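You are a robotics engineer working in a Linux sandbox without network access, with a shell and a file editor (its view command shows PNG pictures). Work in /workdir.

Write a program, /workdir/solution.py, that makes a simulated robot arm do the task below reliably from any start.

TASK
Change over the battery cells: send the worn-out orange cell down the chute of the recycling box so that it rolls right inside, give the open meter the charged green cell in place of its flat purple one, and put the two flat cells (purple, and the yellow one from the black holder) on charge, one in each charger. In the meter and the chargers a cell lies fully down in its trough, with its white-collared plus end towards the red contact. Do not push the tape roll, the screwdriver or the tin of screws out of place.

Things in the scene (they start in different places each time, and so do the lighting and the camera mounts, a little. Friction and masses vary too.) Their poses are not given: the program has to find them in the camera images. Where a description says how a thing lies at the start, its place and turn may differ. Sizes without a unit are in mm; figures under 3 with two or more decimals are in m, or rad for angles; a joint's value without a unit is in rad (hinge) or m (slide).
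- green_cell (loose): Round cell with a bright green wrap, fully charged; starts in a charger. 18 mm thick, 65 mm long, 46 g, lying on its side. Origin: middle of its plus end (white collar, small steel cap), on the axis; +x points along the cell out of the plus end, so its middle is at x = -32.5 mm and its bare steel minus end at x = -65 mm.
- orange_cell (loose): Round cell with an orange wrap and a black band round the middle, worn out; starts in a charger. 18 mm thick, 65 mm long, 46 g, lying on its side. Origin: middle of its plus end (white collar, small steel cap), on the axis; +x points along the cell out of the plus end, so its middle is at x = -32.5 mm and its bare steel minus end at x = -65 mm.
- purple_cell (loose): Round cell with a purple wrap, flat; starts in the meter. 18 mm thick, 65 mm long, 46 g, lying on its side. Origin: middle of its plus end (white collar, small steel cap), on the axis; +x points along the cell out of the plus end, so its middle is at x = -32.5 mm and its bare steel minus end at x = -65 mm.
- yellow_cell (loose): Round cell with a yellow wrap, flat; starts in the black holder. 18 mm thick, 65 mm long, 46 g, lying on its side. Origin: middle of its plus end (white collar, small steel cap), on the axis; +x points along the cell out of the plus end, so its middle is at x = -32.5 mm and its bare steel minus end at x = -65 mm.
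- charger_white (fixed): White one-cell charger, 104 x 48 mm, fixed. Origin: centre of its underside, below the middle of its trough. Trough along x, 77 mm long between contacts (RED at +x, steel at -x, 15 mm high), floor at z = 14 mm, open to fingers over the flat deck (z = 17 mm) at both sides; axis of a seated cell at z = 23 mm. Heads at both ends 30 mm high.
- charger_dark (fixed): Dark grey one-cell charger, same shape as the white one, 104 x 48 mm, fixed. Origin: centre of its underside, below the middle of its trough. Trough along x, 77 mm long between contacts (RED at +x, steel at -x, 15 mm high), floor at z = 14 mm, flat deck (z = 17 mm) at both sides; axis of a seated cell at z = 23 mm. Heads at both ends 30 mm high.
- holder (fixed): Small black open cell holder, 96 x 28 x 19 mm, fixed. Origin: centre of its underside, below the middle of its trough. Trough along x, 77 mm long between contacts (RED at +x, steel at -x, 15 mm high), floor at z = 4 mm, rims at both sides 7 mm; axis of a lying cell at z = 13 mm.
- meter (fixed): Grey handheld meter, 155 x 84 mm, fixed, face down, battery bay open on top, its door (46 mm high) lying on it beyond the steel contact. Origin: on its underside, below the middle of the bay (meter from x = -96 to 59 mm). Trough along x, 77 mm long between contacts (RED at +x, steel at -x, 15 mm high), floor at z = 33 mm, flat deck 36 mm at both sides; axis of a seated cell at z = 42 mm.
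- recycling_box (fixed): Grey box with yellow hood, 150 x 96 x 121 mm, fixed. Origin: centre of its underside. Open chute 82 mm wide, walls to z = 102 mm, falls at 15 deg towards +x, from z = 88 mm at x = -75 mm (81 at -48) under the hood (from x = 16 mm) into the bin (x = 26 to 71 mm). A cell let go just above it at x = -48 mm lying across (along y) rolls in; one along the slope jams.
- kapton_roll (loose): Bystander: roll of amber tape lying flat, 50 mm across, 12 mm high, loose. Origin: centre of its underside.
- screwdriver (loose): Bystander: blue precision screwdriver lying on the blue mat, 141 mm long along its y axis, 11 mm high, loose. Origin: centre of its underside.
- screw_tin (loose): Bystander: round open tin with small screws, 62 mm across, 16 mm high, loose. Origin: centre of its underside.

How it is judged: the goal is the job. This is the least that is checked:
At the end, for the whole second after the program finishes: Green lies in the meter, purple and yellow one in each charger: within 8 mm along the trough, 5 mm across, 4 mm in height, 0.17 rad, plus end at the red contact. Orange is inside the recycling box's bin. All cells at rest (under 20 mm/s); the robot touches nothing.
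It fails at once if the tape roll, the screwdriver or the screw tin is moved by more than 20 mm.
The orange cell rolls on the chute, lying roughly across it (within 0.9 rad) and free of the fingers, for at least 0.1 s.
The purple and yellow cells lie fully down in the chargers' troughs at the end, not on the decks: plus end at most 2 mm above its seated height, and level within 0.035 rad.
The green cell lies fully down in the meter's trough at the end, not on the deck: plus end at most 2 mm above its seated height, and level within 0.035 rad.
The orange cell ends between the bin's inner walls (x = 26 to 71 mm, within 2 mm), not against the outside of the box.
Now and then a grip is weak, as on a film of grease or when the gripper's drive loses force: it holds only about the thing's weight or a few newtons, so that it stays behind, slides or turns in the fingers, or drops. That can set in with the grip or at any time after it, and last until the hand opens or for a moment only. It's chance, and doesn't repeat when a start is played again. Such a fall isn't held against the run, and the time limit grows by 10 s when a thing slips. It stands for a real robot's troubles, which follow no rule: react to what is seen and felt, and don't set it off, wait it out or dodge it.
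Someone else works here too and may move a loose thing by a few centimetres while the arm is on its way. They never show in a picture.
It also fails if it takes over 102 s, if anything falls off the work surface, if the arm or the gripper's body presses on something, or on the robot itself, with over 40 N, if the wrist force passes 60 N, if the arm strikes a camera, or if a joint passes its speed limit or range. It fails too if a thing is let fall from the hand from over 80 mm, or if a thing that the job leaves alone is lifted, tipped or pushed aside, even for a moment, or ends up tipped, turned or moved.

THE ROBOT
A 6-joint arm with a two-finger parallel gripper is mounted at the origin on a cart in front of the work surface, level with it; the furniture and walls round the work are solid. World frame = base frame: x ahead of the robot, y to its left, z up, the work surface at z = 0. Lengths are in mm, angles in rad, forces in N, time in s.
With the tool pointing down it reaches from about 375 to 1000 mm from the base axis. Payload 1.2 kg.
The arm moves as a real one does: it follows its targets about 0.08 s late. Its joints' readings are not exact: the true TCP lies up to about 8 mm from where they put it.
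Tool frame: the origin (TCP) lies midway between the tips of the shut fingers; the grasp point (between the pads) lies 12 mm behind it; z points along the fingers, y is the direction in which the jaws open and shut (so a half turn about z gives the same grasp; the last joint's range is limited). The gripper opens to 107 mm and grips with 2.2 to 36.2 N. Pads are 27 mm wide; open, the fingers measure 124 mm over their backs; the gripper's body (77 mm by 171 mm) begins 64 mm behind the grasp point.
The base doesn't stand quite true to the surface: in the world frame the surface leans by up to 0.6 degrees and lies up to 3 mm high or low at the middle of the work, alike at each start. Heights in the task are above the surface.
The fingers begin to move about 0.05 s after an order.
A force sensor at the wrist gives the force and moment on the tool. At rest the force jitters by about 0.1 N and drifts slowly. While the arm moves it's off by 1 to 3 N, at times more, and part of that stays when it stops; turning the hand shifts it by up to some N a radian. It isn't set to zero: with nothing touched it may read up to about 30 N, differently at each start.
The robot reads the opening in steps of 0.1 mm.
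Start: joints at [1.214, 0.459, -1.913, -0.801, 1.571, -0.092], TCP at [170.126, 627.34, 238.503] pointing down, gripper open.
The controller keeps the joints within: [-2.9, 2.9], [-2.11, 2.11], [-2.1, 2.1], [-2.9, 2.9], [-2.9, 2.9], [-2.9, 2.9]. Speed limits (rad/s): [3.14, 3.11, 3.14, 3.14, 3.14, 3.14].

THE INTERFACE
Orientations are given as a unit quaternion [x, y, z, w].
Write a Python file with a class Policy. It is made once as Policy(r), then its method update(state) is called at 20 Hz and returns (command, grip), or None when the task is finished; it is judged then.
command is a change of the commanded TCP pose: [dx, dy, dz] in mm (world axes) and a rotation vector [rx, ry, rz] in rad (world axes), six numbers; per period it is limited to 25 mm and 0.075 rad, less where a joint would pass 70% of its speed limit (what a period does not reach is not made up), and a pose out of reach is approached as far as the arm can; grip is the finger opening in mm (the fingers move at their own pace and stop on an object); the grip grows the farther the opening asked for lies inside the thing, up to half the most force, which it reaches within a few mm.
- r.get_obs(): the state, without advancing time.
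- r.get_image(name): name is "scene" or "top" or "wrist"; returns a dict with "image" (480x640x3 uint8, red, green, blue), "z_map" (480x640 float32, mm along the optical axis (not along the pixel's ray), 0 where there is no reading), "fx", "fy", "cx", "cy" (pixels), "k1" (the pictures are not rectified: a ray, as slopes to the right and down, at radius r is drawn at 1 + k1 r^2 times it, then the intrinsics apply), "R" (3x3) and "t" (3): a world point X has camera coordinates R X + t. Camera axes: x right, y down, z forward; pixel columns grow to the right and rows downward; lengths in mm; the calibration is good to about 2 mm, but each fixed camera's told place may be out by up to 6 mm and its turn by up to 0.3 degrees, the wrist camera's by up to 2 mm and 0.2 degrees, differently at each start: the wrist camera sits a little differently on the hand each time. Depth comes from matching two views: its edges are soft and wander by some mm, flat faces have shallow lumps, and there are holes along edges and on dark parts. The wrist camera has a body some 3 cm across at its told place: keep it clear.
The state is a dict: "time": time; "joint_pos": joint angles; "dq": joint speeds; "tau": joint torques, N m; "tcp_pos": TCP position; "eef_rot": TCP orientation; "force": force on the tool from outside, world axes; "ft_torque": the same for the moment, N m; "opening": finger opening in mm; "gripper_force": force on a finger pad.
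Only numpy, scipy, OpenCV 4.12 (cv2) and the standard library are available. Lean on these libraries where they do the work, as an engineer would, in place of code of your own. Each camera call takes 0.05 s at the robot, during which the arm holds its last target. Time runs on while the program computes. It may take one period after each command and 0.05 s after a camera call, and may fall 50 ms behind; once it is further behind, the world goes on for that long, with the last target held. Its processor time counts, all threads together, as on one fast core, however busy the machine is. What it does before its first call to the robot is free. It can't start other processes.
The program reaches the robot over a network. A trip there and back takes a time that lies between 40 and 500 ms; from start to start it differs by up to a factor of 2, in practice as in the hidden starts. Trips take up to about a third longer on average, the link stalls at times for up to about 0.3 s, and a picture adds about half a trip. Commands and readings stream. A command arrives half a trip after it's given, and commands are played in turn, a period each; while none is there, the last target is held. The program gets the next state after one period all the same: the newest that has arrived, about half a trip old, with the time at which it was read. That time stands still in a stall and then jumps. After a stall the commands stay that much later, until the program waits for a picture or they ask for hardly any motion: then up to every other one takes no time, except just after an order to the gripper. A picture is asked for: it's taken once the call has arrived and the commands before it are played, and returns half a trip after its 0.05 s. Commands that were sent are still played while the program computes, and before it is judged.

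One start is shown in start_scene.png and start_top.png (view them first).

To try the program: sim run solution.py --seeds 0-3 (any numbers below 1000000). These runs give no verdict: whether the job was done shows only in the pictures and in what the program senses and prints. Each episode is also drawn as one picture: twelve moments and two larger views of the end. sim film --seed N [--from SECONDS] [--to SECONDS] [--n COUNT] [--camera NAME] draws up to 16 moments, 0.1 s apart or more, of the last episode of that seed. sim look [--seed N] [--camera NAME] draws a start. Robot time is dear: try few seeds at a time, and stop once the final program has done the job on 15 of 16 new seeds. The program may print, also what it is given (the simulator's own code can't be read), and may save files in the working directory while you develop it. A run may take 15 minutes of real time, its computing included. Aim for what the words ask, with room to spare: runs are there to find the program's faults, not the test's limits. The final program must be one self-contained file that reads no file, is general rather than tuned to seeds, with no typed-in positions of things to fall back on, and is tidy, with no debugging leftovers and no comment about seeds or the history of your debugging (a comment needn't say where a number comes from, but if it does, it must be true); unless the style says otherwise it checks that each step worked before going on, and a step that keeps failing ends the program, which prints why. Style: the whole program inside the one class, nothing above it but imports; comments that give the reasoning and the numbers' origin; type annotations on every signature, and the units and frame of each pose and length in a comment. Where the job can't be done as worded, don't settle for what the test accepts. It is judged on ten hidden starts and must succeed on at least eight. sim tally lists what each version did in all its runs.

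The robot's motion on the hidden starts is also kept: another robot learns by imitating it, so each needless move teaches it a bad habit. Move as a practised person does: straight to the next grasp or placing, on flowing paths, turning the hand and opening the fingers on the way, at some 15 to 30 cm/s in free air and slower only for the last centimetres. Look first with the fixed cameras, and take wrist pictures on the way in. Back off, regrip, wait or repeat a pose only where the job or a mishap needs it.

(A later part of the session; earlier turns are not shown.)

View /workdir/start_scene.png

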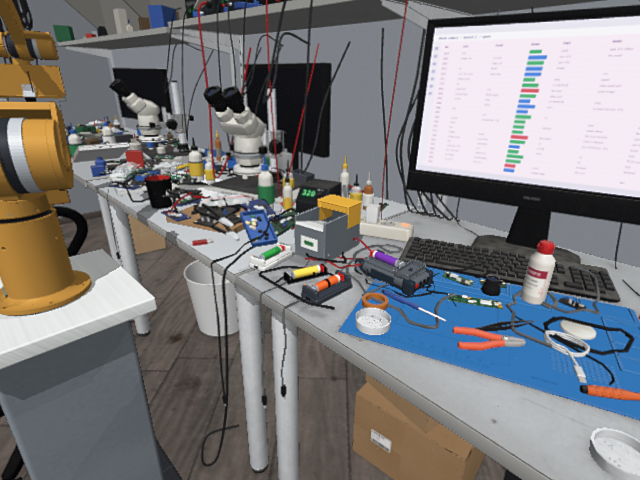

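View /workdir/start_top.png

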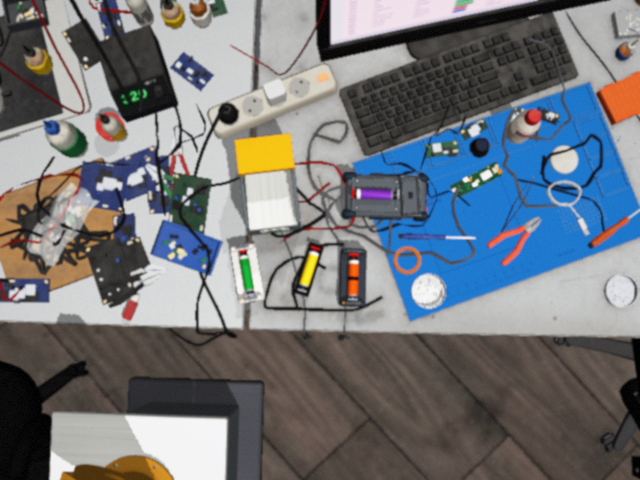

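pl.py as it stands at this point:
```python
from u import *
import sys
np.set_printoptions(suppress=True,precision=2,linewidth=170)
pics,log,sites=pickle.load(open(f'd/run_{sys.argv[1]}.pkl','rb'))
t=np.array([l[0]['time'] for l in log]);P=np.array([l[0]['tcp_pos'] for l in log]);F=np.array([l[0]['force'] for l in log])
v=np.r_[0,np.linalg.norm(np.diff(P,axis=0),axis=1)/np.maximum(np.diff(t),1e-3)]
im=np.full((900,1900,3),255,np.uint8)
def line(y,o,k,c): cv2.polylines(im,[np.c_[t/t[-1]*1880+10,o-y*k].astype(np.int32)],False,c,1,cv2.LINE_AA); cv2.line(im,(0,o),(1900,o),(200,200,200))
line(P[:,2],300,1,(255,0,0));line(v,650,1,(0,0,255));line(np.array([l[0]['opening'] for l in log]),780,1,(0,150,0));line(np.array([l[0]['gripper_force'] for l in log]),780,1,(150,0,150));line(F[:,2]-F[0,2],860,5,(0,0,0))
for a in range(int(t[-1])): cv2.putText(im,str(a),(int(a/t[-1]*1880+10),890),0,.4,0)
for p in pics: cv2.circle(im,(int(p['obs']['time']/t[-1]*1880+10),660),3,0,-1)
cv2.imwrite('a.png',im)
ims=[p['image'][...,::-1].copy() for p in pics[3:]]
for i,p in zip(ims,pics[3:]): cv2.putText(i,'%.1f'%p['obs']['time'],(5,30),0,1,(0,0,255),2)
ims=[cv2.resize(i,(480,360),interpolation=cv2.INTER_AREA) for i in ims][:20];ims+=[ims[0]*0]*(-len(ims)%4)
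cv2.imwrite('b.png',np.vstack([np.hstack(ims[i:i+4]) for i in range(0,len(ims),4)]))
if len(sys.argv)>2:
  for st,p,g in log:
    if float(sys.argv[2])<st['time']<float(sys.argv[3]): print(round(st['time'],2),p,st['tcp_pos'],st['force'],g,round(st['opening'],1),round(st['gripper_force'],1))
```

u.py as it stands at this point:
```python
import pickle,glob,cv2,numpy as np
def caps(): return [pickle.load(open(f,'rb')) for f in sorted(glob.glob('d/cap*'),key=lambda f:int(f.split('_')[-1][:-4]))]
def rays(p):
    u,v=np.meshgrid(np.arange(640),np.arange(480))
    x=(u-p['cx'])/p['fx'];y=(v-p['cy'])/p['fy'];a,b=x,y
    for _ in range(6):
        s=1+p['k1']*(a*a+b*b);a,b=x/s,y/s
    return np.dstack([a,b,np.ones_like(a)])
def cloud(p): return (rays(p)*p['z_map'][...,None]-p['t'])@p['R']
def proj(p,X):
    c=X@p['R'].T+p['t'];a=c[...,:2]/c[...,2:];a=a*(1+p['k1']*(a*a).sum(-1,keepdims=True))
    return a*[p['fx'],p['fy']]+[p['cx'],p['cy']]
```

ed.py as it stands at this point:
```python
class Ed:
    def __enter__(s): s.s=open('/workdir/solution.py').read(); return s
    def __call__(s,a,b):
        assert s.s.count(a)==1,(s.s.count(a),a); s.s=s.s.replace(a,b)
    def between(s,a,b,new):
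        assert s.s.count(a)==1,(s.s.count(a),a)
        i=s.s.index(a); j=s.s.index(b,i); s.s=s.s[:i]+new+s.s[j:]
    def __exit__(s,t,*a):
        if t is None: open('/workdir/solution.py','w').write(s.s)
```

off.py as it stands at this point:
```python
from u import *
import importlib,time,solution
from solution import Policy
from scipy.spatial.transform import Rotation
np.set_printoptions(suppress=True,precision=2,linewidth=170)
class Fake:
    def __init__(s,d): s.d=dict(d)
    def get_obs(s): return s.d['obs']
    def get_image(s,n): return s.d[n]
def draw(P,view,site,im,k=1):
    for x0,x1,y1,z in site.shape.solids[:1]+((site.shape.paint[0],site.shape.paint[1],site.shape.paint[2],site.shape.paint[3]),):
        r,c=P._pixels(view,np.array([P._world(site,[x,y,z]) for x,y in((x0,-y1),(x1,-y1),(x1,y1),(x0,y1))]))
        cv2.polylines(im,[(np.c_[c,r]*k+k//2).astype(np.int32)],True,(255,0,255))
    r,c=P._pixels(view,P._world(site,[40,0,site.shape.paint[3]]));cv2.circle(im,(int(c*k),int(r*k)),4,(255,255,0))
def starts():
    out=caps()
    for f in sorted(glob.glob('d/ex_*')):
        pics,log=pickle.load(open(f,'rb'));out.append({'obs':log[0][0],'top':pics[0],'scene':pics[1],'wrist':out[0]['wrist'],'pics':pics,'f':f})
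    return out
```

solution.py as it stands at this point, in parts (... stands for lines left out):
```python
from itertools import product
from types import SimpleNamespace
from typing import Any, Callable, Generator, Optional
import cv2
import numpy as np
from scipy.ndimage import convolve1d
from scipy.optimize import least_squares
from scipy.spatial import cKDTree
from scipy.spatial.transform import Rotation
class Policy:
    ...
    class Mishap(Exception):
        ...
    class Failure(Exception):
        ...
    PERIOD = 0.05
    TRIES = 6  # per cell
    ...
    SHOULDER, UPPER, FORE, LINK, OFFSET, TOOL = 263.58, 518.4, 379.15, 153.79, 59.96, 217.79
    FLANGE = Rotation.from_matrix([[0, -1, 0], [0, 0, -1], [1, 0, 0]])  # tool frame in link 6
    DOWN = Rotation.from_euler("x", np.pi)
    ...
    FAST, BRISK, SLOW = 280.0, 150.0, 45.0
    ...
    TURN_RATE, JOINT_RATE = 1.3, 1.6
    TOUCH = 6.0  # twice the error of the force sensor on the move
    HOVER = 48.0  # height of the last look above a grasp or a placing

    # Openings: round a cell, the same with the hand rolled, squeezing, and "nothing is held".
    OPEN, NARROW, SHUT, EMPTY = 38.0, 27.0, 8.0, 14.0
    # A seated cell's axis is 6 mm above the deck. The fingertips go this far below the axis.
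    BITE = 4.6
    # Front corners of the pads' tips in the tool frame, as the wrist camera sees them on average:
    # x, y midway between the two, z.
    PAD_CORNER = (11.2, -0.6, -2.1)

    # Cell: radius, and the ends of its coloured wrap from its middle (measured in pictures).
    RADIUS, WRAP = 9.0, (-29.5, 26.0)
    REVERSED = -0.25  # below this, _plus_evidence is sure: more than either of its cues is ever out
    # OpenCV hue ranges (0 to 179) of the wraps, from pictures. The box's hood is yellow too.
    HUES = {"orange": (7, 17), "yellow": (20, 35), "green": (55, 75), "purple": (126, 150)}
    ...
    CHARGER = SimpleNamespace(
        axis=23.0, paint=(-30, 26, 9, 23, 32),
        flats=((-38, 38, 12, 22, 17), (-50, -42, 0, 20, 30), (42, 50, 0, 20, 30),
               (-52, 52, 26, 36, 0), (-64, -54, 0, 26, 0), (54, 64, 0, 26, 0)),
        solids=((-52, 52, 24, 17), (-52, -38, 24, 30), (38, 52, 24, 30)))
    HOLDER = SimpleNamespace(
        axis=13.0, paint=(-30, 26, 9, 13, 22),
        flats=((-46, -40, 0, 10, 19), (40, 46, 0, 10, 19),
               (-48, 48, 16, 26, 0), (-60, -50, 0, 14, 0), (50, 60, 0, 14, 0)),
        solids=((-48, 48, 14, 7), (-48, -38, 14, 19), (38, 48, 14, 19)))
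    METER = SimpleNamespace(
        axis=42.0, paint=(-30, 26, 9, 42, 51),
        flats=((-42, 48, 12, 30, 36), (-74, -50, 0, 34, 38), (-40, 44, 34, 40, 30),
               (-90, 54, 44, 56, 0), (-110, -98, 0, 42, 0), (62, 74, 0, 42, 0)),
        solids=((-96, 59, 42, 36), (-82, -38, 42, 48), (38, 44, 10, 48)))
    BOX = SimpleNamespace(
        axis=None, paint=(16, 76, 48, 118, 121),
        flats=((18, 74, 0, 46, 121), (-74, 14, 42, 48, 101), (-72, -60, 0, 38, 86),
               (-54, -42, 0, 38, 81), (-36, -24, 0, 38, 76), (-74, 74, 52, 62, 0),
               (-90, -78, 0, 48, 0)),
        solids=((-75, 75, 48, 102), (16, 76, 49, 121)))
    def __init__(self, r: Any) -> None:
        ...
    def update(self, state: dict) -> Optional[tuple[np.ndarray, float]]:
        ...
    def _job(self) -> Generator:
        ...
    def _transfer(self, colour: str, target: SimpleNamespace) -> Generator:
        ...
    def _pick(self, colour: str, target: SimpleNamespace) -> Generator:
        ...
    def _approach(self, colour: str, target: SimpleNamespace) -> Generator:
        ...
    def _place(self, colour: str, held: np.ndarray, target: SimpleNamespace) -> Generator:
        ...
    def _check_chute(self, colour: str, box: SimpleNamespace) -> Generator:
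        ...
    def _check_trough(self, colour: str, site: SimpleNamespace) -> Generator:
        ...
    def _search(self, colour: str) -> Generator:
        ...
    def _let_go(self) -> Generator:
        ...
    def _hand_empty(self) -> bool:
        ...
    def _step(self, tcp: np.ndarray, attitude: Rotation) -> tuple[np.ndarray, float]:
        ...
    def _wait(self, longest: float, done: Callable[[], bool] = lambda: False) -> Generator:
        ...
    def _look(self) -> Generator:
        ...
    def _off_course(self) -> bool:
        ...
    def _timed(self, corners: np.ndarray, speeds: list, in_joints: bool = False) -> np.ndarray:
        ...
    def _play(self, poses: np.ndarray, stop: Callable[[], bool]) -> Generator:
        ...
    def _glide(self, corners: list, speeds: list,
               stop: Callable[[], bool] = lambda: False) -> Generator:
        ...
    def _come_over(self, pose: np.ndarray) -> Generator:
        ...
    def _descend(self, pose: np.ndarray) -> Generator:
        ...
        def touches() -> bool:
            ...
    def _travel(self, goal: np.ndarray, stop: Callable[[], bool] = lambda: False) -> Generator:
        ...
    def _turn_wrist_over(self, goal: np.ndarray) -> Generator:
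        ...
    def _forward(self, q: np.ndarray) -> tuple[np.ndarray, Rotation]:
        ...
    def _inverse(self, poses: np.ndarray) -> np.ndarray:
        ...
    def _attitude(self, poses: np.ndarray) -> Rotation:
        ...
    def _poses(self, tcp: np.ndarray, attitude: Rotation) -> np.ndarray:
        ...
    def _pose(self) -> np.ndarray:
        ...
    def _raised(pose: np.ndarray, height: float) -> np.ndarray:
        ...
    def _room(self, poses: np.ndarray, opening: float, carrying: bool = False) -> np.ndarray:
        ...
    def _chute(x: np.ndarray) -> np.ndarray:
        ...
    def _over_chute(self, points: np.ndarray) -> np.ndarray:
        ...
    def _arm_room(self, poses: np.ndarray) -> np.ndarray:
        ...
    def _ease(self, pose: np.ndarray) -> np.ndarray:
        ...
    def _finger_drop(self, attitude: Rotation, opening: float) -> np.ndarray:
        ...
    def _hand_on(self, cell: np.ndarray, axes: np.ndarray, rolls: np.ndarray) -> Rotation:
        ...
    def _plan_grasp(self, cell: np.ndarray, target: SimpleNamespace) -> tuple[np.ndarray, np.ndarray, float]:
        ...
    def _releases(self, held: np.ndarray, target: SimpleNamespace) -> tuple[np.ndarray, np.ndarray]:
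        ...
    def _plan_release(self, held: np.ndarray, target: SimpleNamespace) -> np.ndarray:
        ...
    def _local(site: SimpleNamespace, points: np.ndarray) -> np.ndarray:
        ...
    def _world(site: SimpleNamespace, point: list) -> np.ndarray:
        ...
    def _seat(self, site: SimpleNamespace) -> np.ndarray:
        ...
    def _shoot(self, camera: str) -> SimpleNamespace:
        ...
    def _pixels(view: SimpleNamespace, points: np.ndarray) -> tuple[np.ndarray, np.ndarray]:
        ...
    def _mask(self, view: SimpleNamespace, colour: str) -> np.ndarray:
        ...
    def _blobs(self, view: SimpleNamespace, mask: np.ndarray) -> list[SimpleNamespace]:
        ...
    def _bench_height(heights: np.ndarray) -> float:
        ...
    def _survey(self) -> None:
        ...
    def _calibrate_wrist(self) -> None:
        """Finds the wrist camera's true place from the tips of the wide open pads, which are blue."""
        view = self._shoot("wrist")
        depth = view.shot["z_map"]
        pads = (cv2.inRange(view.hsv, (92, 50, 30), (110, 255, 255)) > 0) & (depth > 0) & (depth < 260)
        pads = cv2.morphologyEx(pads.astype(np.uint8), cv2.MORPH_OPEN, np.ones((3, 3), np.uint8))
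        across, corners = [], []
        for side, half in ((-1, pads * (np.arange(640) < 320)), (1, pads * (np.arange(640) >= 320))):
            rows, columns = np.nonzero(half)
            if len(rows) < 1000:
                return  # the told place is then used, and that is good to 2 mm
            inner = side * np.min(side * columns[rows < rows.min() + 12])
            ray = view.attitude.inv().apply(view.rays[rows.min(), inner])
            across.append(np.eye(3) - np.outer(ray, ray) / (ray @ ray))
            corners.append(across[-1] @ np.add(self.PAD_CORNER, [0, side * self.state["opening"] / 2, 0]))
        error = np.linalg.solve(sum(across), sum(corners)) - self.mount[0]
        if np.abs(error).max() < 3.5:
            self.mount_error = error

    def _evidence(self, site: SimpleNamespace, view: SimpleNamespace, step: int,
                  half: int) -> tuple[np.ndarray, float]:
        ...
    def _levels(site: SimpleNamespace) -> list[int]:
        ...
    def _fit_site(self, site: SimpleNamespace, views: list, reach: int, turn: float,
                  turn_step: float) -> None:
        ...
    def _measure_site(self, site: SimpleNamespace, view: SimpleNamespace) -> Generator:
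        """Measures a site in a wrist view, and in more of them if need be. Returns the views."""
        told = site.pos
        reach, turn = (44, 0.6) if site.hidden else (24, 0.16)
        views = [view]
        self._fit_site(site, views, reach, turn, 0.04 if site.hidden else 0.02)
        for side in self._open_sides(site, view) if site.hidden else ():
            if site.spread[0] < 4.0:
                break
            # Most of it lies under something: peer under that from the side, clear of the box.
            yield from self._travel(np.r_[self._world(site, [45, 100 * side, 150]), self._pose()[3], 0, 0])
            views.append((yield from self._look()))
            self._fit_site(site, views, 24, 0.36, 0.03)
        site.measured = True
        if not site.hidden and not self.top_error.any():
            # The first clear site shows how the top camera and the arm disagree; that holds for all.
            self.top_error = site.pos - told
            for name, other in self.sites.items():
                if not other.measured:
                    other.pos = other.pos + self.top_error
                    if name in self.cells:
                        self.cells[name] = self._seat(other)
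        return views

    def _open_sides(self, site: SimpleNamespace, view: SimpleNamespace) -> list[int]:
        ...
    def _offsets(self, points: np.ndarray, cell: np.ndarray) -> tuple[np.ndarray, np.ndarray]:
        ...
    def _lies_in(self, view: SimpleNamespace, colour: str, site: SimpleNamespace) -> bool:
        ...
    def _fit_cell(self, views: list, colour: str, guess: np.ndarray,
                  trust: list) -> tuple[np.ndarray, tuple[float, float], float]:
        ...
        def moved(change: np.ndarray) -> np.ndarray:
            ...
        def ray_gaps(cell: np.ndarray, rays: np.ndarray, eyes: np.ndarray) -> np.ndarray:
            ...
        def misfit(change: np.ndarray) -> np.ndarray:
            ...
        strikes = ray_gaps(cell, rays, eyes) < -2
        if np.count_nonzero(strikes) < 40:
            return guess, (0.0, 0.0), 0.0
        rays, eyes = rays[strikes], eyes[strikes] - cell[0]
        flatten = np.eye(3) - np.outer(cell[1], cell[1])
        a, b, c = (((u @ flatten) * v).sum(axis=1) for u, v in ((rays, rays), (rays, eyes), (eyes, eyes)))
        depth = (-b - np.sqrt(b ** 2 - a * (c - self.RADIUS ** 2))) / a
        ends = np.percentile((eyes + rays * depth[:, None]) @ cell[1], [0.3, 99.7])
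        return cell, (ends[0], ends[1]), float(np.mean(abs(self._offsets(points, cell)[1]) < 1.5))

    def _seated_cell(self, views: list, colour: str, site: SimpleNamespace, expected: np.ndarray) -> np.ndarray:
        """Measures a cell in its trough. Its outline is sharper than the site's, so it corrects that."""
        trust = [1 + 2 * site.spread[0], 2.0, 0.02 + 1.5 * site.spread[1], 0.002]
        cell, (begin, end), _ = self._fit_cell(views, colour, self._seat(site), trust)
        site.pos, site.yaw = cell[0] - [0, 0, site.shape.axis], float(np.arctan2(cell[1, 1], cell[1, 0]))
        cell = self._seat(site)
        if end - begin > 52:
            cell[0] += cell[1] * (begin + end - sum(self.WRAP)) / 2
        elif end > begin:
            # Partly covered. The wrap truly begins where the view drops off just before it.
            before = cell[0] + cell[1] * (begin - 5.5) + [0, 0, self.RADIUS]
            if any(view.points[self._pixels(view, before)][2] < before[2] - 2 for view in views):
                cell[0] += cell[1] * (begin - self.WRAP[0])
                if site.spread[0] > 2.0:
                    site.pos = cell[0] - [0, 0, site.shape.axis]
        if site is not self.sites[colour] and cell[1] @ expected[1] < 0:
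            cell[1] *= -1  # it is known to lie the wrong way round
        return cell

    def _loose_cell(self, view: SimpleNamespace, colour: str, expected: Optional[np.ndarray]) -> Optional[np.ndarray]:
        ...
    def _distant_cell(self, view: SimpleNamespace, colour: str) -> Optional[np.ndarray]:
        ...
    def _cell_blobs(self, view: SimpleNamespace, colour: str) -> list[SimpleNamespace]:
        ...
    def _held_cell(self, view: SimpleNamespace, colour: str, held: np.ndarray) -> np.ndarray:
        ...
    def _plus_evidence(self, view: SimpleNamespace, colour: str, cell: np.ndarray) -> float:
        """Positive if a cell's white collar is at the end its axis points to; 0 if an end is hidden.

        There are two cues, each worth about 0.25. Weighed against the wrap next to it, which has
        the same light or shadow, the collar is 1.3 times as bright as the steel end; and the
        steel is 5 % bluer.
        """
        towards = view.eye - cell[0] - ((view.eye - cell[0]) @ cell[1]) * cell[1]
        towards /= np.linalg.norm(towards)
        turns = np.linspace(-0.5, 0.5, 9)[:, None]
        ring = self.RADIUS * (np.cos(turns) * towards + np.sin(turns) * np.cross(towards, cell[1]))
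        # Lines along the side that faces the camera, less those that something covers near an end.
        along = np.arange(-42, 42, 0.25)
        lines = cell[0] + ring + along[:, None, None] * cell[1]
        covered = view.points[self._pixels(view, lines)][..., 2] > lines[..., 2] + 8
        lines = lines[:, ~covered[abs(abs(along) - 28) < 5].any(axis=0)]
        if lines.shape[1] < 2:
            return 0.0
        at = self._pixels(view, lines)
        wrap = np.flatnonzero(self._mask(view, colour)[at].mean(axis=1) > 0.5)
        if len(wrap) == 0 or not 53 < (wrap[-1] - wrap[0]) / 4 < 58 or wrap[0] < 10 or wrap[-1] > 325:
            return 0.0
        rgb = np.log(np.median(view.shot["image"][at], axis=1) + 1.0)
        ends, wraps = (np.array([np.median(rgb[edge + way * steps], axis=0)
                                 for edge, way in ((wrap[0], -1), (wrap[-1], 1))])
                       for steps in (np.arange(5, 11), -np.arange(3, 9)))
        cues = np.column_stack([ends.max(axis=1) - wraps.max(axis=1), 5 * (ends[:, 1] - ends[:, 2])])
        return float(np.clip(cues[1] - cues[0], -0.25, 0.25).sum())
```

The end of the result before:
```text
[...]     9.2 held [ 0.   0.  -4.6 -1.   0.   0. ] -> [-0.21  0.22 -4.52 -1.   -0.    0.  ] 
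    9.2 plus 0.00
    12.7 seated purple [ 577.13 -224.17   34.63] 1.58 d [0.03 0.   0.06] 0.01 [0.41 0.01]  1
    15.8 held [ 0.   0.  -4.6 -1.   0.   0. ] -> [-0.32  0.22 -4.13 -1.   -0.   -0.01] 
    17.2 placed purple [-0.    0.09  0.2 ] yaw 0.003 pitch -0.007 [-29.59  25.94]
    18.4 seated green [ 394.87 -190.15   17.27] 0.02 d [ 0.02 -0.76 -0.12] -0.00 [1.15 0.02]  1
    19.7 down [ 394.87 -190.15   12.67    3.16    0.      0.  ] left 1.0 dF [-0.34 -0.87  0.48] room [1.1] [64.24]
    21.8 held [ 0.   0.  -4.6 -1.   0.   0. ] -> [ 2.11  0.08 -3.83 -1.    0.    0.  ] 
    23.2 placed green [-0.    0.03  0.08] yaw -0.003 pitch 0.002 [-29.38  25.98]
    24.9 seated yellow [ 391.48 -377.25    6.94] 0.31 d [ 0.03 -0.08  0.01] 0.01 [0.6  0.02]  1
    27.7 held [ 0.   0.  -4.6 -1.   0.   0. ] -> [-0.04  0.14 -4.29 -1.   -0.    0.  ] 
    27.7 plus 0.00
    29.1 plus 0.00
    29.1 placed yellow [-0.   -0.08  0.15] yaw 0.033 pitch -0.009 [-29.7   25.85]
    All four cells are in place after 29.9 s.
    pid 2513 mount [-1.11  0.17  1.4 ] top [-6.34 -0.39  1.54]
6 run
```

```bash
cd /workdir; python3 pl.py 2458; cat > t9.py <<'E'
from u import *
rows=[]
for f in (2381,2460,2513,2461,2459,2505):
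    pics,log,s=pickle.load(open(f'd/run_{f}.pkl','rb'));p=pics[2];im=p['image'][...,::-1]
    hsv=cv2.cvtColor(im,cv2.COLOR_BGR2HSV);m=(cv2.inRange(hsv,(92,50,30),(110,255,255))>0)&(p['z_map']>0)&(p['z_map']<260)
    a=np.hstack([im[275:335,170:240],im[275:335,525:595]]);b=np.hstack([m[275:335,170:240],m[275:335,525:595]])
    rows.append(cv2.resize(np.hstack([a,np.dstack([b*255]*3).astype(np.uint8)]),None,fx=5,fy=5,interpolation=cv2.INTER_NEAREST))
cv2.imwrite('a.png',np.vstack(rows))
E
python3 t9.py
```

View /workdir/a.png

View /workdir/b.png

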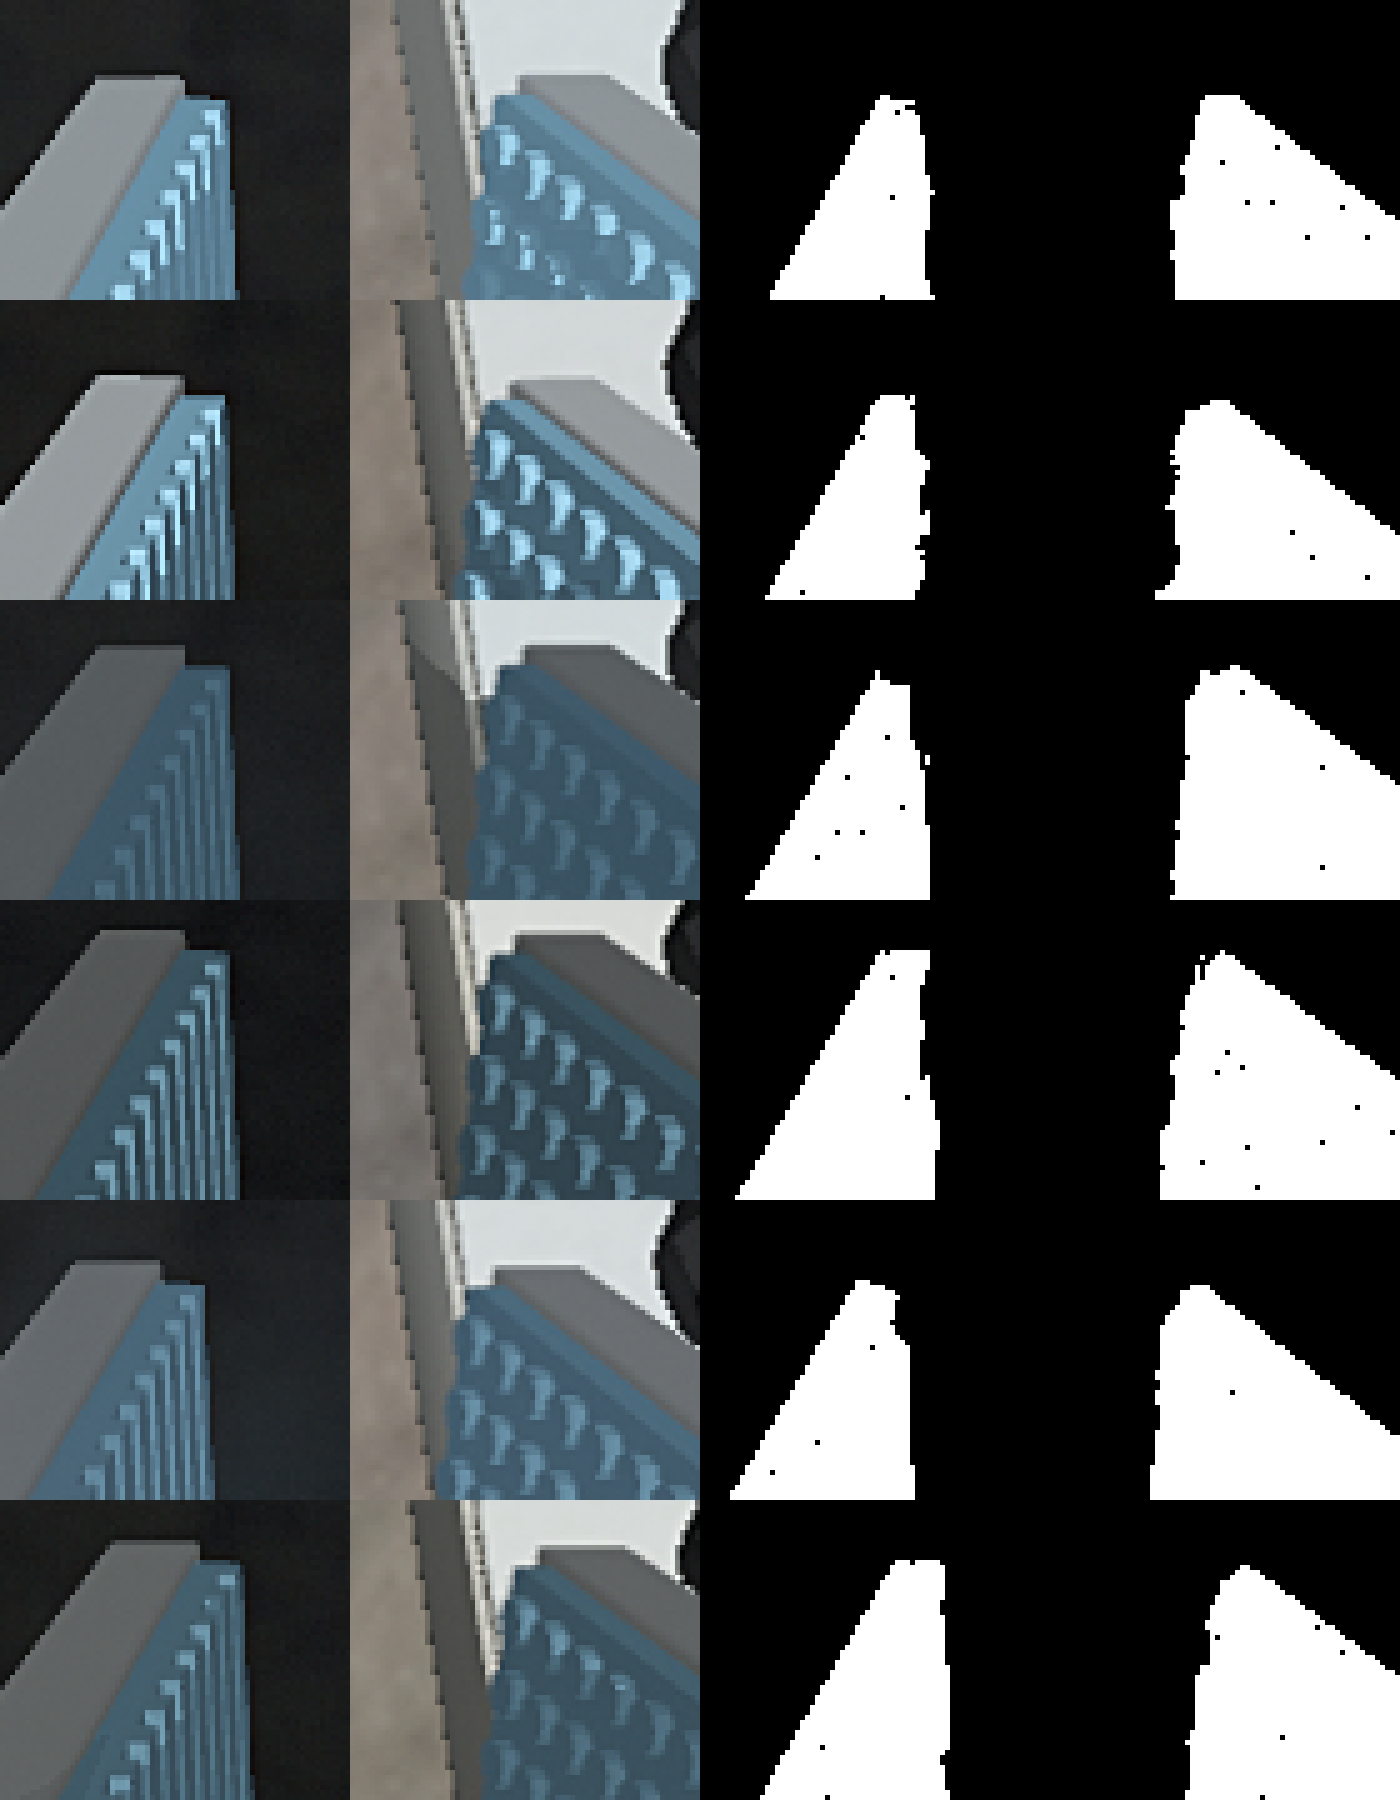

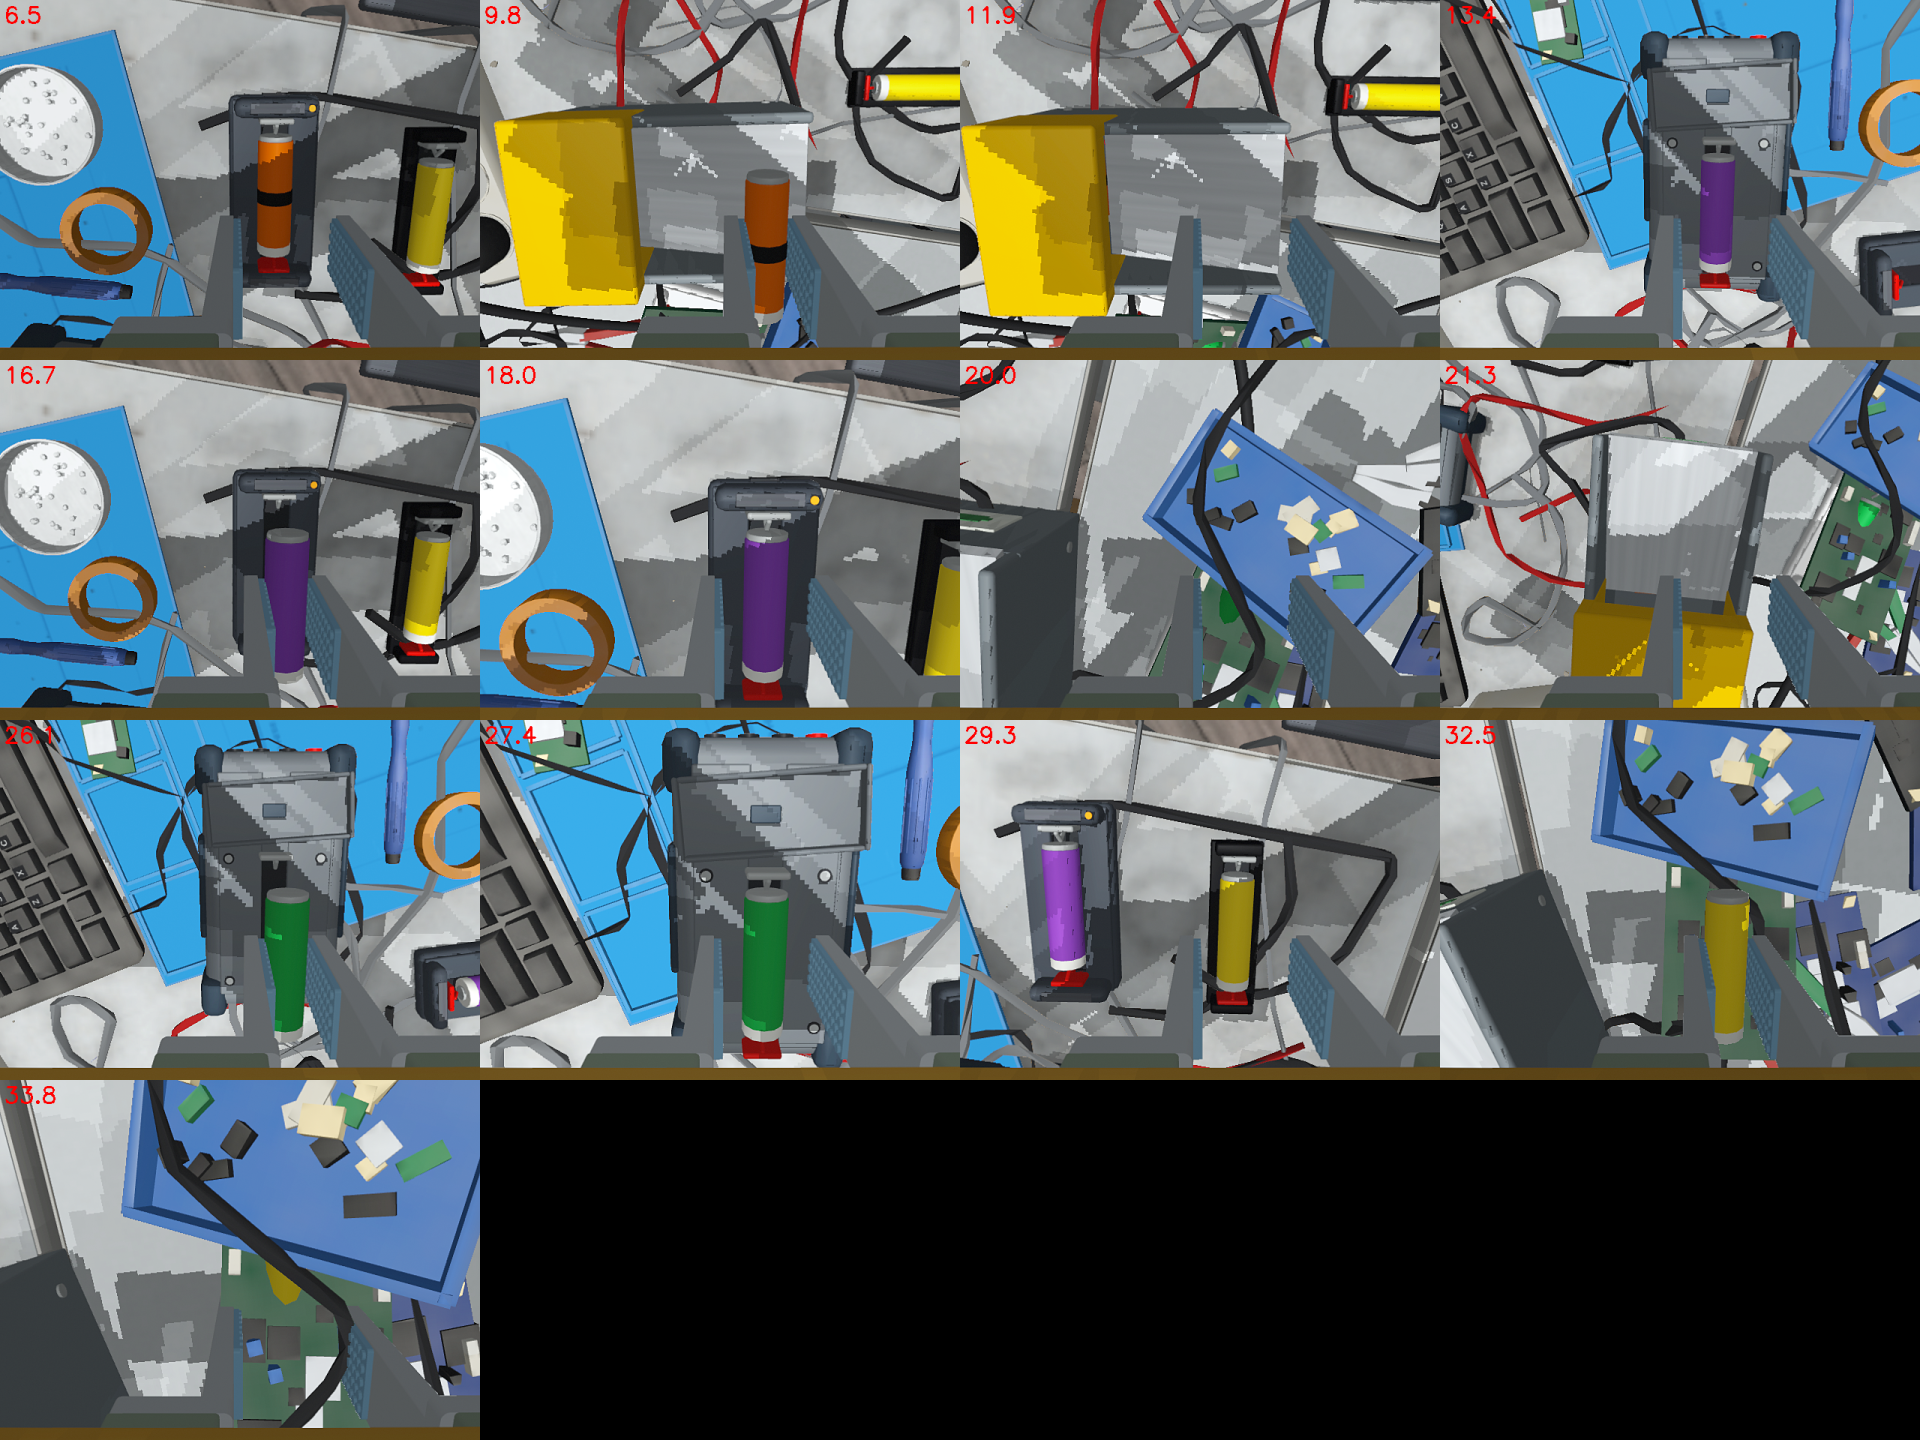

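```bash
cd /workdir; python3 - <<'E'
from ed import Ed
with Ed() as rep:
    rep.between("        depth = view.shot[\"z_map\"]\n        pads =","            across.append(",'''        red, _, blue = np.moveaxis(view.shot["image"].astype(np.int16), -1, 0)
        near = cv2.dilate(cv2.inRange(view.shot["z_map"], 1, 260), np.ones((15, 15), np.uint8)) > 0
        pads = cv2.morphologyEx((near & (blue - red > 22)).astype(np.uint8), cv2.MORPH_OPEN, np.ones((3, 3), np.uint8))
        across, corners = [], []
        for side, half in ((-1, pads * (np.arange(640) < 320)), (1, pads * (np.arange(640) >= 320))):
            rows = np.flatnonzero(half.sum(axis=1) > 4)
            if len(rows) < 100:
                return  # the told place is then used, and that is good to 2 mm
            # The tip's inner edge, averaged over 40 rows to even out the pads' studs.
            rows = rows[:40]
            columns = half[rows].argmax(axis=1) if side > 0 else 639 - half[rows, ::-1].argmax(axis=1)
            ray = view.attitude.inv().apply(view.rays[rows, columns].mean(axis=0))
''')
    rep("covered[abs(abs(along) - 28) < 5]","covered[abs(abs(along) - 27) < 3.5]")
    rep("[45, 100 * side, 150]","[45, 90 * side, 150]")
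    rep("""        ends = np.percentile((eyes + rays * depth[:, None]) @ cell[1], [0.3, 99.7])
""","""        along = (eyes + rays * depth[:, None]) @ cell[1]
        _, slices, counts = np.unique(along // 2, return_inverse=True, return_counts=True)
        ends = np.percentile(along[counts[slices] > 0.1 * counts.max()], [0.3, 99.7])  # without specks
""")
    rep("        if end - begin > 52:\n","        if 52 < end - begin < 58:\n")
    rep("PAD_CORNER = (11.2, -0.6, -2.1)","PAD_CORNER = (4.0, 0.0, -2.0)")
E
cat > t10.py <<'E'
from off import *
H={2381:-.82+.58,2460:-.4+.08,2461:-1.05+.62,2458:-1.16-.14,2459:-.75-1.1,2505:-1.15+1.83,2513:.17-.17}
E=[]
for d in caps():
    P=Policy(Fake(d));P._calibrate_wrist();E.append(P.mount_error);print(P.mount_error)
for f,y in H.items():
    pics,log,s=pickle.load(open(f'd/run_{f}.pkl','rb'));P=Policy(Fake({'obs':log[0][0],'wrist':pics[2]}));P._calibrate_wrist()
    F=np.array([l[0]['force'][2] for l in log]);print(f,P.mount_error,round(P.mount_error[1]+y,2))
    if f in(2459,2505,2513):E.append(P.mount_error)
print(np.mean(E,0),np.std(E,0))
E
python3 t10.py
```

```text
[-0.42  1.78  0.73]
[-0.04 -0.06  0.63]
[0.33 0.11 0.17]
[-2.58 -0.08 -0.26]
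[-1.27  0.39  1.12]
[-1.56  0.42 -1.08]
[-1.19 -0.09  1.74]
[-1.    0.97  0.88]
[-0.73  1.05  1.05]
[-1.2  -0.39  0.97]
2381 [-0.04 -0.06  0.63] -0.3
2460 [0.33 0.11 0.17] -0.21
2461 [-2.58 -0.07 -0.25] -0.5
2458 [-1.01  0.97  0.9 ] -0.33
2459 [-0.77  1.5   0.34] -0.35
2505 [-2.15 -1.08  0.77] -0.4
2513 [-2.05 -0.21  0.54] -0.21
[-1.13  0.33  0.59] [0.8  0.77 0.67]
```

```bash
cd /workdir; sed -i 's/PAD_CORNER = (4.0, 0.0, -2.0)/PAD_TIP = (5.1, 0.3, -2.6)/; s/self.PAD_CORNER/self.PAD_TIP/' solution.py; python3 - <<'E'
from ed import Ed
with Ed() as rep:
    rep("""    # Front corners of the pads' tips in the tool frame, as the wrist camera sees them on average:
    # x, y midway between the two, z.""","""    # The point (tool frame) midway between the two places on the pads' tips that
    # _calibrate_wrist sights, as measured on average.""")
E
cat > fo.py <<'E'
from u import *
import sys
np.set_printoptions(suppress=True,precision=1,linewidth=170)
for f in sys.argv[1:]:
    pics,log,s=pickle.load(open(f'd/run_{f}.pkl','rb'));F=np.array([l[0]['force'] for l in log])
    from scipy.ndimage import median_filter
    D=F-median_filter(F,(41,1));print(f)
    for l,d in zip(log,D):
        if np.linalg.norm(d)>3.2 or (l[2]==8 and l[0]['opening']<19 and l[0]['gripper_force']<15):print('  ',round(l[0]['time'],2),l[1],l[0]['tcp_pos'],d,l[2],round(l[0]['opening'],1),round(l[0]['gripper_force'],1))
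E
python3 fo.py 2460 2513 2461 2459; python3 pl.py 2513
```

View /workdir/b.png

```text
2460
   7.62 [ 391.8 -379.3   12.7] [ 391.6 -379.3   13. ] [0.1 0.5 3.9] 8.0 32.2 2.0
   7.67 [ 391.8 -379.3   12.7] [ 391.7 -379.3   13.1] [0.2 0.4 3.7] 8.0 23.5 1.9
   7.72 [ 391.8 -379.3   12.9] [ 391.7 -379.3   13.1] [0.  0.4 3.8] 8.0 17.6 18.4
   7.78 [ 391.8 -379.3   13.5] [ 391.7 -379.3   13.1] [-0.2  0.5  3.2] 8.0 17.6 18.3
   11.12 [ 503.2 -418.6   82.9] [ 504.3 -418.5   82.6] [ 7.6 -0.9  5. ] 38.0 35.8 3.4
   11.17 [ 503.2 -418.6   85.4] [ 504.4 -418.7   82.8] [ 4.1 -0.   3.1] 38.0 37.2 1.9
   11.22 [ 503.2 -418.6   90.4] [ 504.4 -418.7   82.9] [ 4.7 -0.   3.6] 38.0 37.6 2.1
   14.56 [ 555.6 -115.3   30.6] [ 555.2 -115.3   31.1] [-0.1 -0.2  4. ] 38.0 38.0 2.0
   20.89 [ 431.8 -282.6   12.6] [ 431.6 -282.7   12.9] [-0.1 -0.7  4.4] 8.0 32.2 2.2
   20.94 [ 431.8 -282.6   12.6] [ 431.7 -282.8   12.9] [-0.1 -0.7  3.4] 8.0 23.5 1.7
   20.99 [ 431.8 -282.6   12.8] [ 431.7 -282.7   12.9] [-0.4  0.6  3.2] 8.0 17.6 18.3
   21.04 [ 431.8 -282.6   13.4] [ 431.7 -282.7   12.9] [-0.5  0.7  3.2] 8.0 17.6 18.3
2513
   7.24 [ 398.7 -296.8   12.5] [ 398.5 -296.7   13. ] [ 0.1 -0.1  5.7] 8.0 38.0 2.6
   7.3 [ 398.7 -296.8   12.5] [ 398.5 -296.7   13. ] [-0.4  0.4  4.2] 8.0 38.0 2.0
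   7.35 [ 398.7 -296.8   12.5] [ 398.5 -296.7   13. ] [-0.3  0.3  4.1] 8.0 38.0 2.0
   7.4 [ 398.7 -296.8   12.5] [ 398.5 -296.5   13.1] [-0.3  1.7  6.5] 8.0 35.6 3.0
   7.44 [ 398.7 -296.8   12.5] [ 398.5 -296.4   13.2] [-0.6  2.3  4.8] 8.0 29.5 2.3
   7.5 [ 398.7 -296.8   12.5] [ 398.5 -296.3   13.2] [-0.   1.2  6.4] 8.0 18.6 4.2
   7.54 [ 398.7 -296.8   12.6] [ 398.5 -296.4   13.2] [-0.2  0.9  5.6] 8.0 17.6 18.9
   7.6 [ 398.7 -296.8   13.3] [ 398.5 -296.4   13.2] [0.  0.7 6. ] 8.0 17.6 19.1
   7.64 [ 398.7 -296.8   14.9] [ 398.5 -296.4   13.2] [-0.1  0.7  6.2] 8.0 17.6 19.1
   7.7 [ 398.7 -296.8   17.9] [ 398.5 -296.4   13.2] [0.1 0.8 5.9] 8.0 17.6 19.1
   7.74 [ 398.8 -296.9   22.5] [ 398.5 -296.4   13.2] [-0.5  1.   3. ] 8.0 17.6 18.3
   10.61 [ 503.  -415.    81.9] [ 504.2 -415.2   82.3] [10.1 -2.9  6.4] 38.0 34.2 4.6
   10.66 [ 503.  -415.    82.5] [ 504.4 -415.3   82.6] [ 4.2 -1.3  3.2] 38.0 36.6 2.1
   10.71 [ 503. -415.   85.] [ 504.5 -415.2   82.7] [ 6.3 -2.5  4.8] 38.0 37.5 3.1
   10.76 [ 503. -415.   90.] [ 504.6 -415.2   82.7] [ 6.  -2.3  4.3] 38.0 37.8 2.9
   10.8 [ 503.  -415.    96.9] [ 504.6 -415.2   82.8] [ 4.7 -1.3  3.2] 38.0 37.9 2.2
   14.0 [ 577.1 -224.2   30. ] [ 577.  -224.6   30.8] [-1.7 -0.7  2.4] 8.0 18.6 1.8
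   14.06 [ 577.1 -224.2   30.2] [ 577.1 -224.5   30.8] [-1.  -0.2  4.4] 8.0 17.6 18.8
   14.1 [ 577.1 -224.2   30.8] [ 577.1 -224.5   30.8] [-1.1 -0.1  4.2] 8.0 17.6 18.7
   14.16 [ 577.1 -224.2   32.5] [ 577.1 -224.5   30.8] [-1.1 -0.3  4.3] 8.0 17.6 18.7
   14.21 [ 577.1 -224.2   35.5] [ 577.1 -224.5   30.8] [-1.1 -0.5  4.3] 8.0 17.6 18.7
   14.26 [ 577.  -224.2   39.9] [ 577.1 -224.5   30.8] [-0.9 -0.8  3.8] 8.0 17.6 18.6
   19.48 [ 394.9 -190.1   13.7] [ 394.6 -190.3   13.2] [ 0.7 -0.3  6.3] 38.0 38.0 3.1
   19.53 [ 394.9 -190.1   13.7] [ 394.6 -190.3   13.2] [ 0.1 -0.   5. ] 38.0 38.0 2.4
   19.58 [ 394.9 -190.1   13.7] [ 394.6 -190.3   13.2] [0.1 0.1 4.9] 38.0 38.0 2.4
   26.29 [ 391.5 -377.3    2.3] [ 391.5 -377.1    3. ] [1.1 0.3 5.8] 8.0 18.9 2.0
   26.34 [ 391.5 -377.3    2.5] [ 391.5 -377.2    3.1] [-0.7  0.6  3.6] 8.0 17.6 19.1
   26.4 [ 391.5 -377.3    3.1] [ 391.5 -377.2    3.1] [-0.7  0.8  3.4] 8.0 17.6 18.8
   26.45 [ 391.5 -377.3    4.8] [ 391.5 -377.2    3.1] [-0.6  0.7  3.6] 8.0 17.6 18.9
   26.49 [ 391.5 -377.3    7.8] [ 391.5 -377.2    3.1] [-0.9  0.7  3.6] 8.0 17.6 18.9
2461
   7.72 [ 396.7 -294.5   25.6] [ 396.6 -294.5   16.2] [-0.2  0.2 -0.8] 8.0 17.7 10.1
   7.77 [ 396.9 -294.8   31.9] [ 396.6 -294.6   17.1] [ 0.2  0.7 -0.5] 8.0 18.0 2.4
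   27.57 [ 396.8 -375.7   15.5] [ 396.8 -375.7    6.1] [ 0.1  0.5 -0.5] 8.0 17.7 10.1
   27.62 [ 396.8 -374.9   21.5] [ 396.8 -375.8    6.9] [-0.2 -0.2 -0.7] 8.0 17.8 2.9
2459
   7.45 [ 436.1 -109.9   24.1] [ 436.  -109.7   14.5] [-0.1  0.5 -0.2] 8.0 17.7 10.1
   7.5 [ 436.3 -110.2   30.3] [ 436.1 -109.8   15.3] [-0.  -0.1 -0.4] 8.0 17.8 3.3
   14.12 [ 550.4 -427.3   31.6] [ 550.3 -427.1   31.7] [-3.4  0.7  2.3] 8.0 17.6 19.5
   14.32 [ 550.4 -427.2   41.5] [ 550.3 -427.2   31.8] [-0.7 -0.1  0.1] 8.0 17.7 10.1
   14.38 [ 550.2 -426.9   47.7] [ 550.5 -427.2   32.5] [-0.3 -0.2 -0.7] 8.0 18.0 1.8
   14.43 [ 549.9 -425.9   55.6] [ 550.4 -427.1   34.4] [-0.4 -0.3 -0.9] 8.0 18.0 1.0
   14.47 [ 549.2 -424.    64.8] [ 550.3 -427.1   38. ] [-0.9 -0.1 -0.3] 8.0 17.0 0.9
   14.53 [ 548.4 -421.8   72.5] [ 550.2 -426.9   43.2] [ 0.1 -0.1 -0.5] 8.0 11.7 0.0
   14.57 [ 547.8 -420.    77.9] [ 549.8 -426.6   50. ] [ 0.1 -0.1 -1. ] 8.0 9.3 0.0
   14.62 [ 547.4 -419.    80.7] [ 549.1 -425.5   58.3] [-0.4  0.1 -0.7] 8.0 8.5 0.0
```

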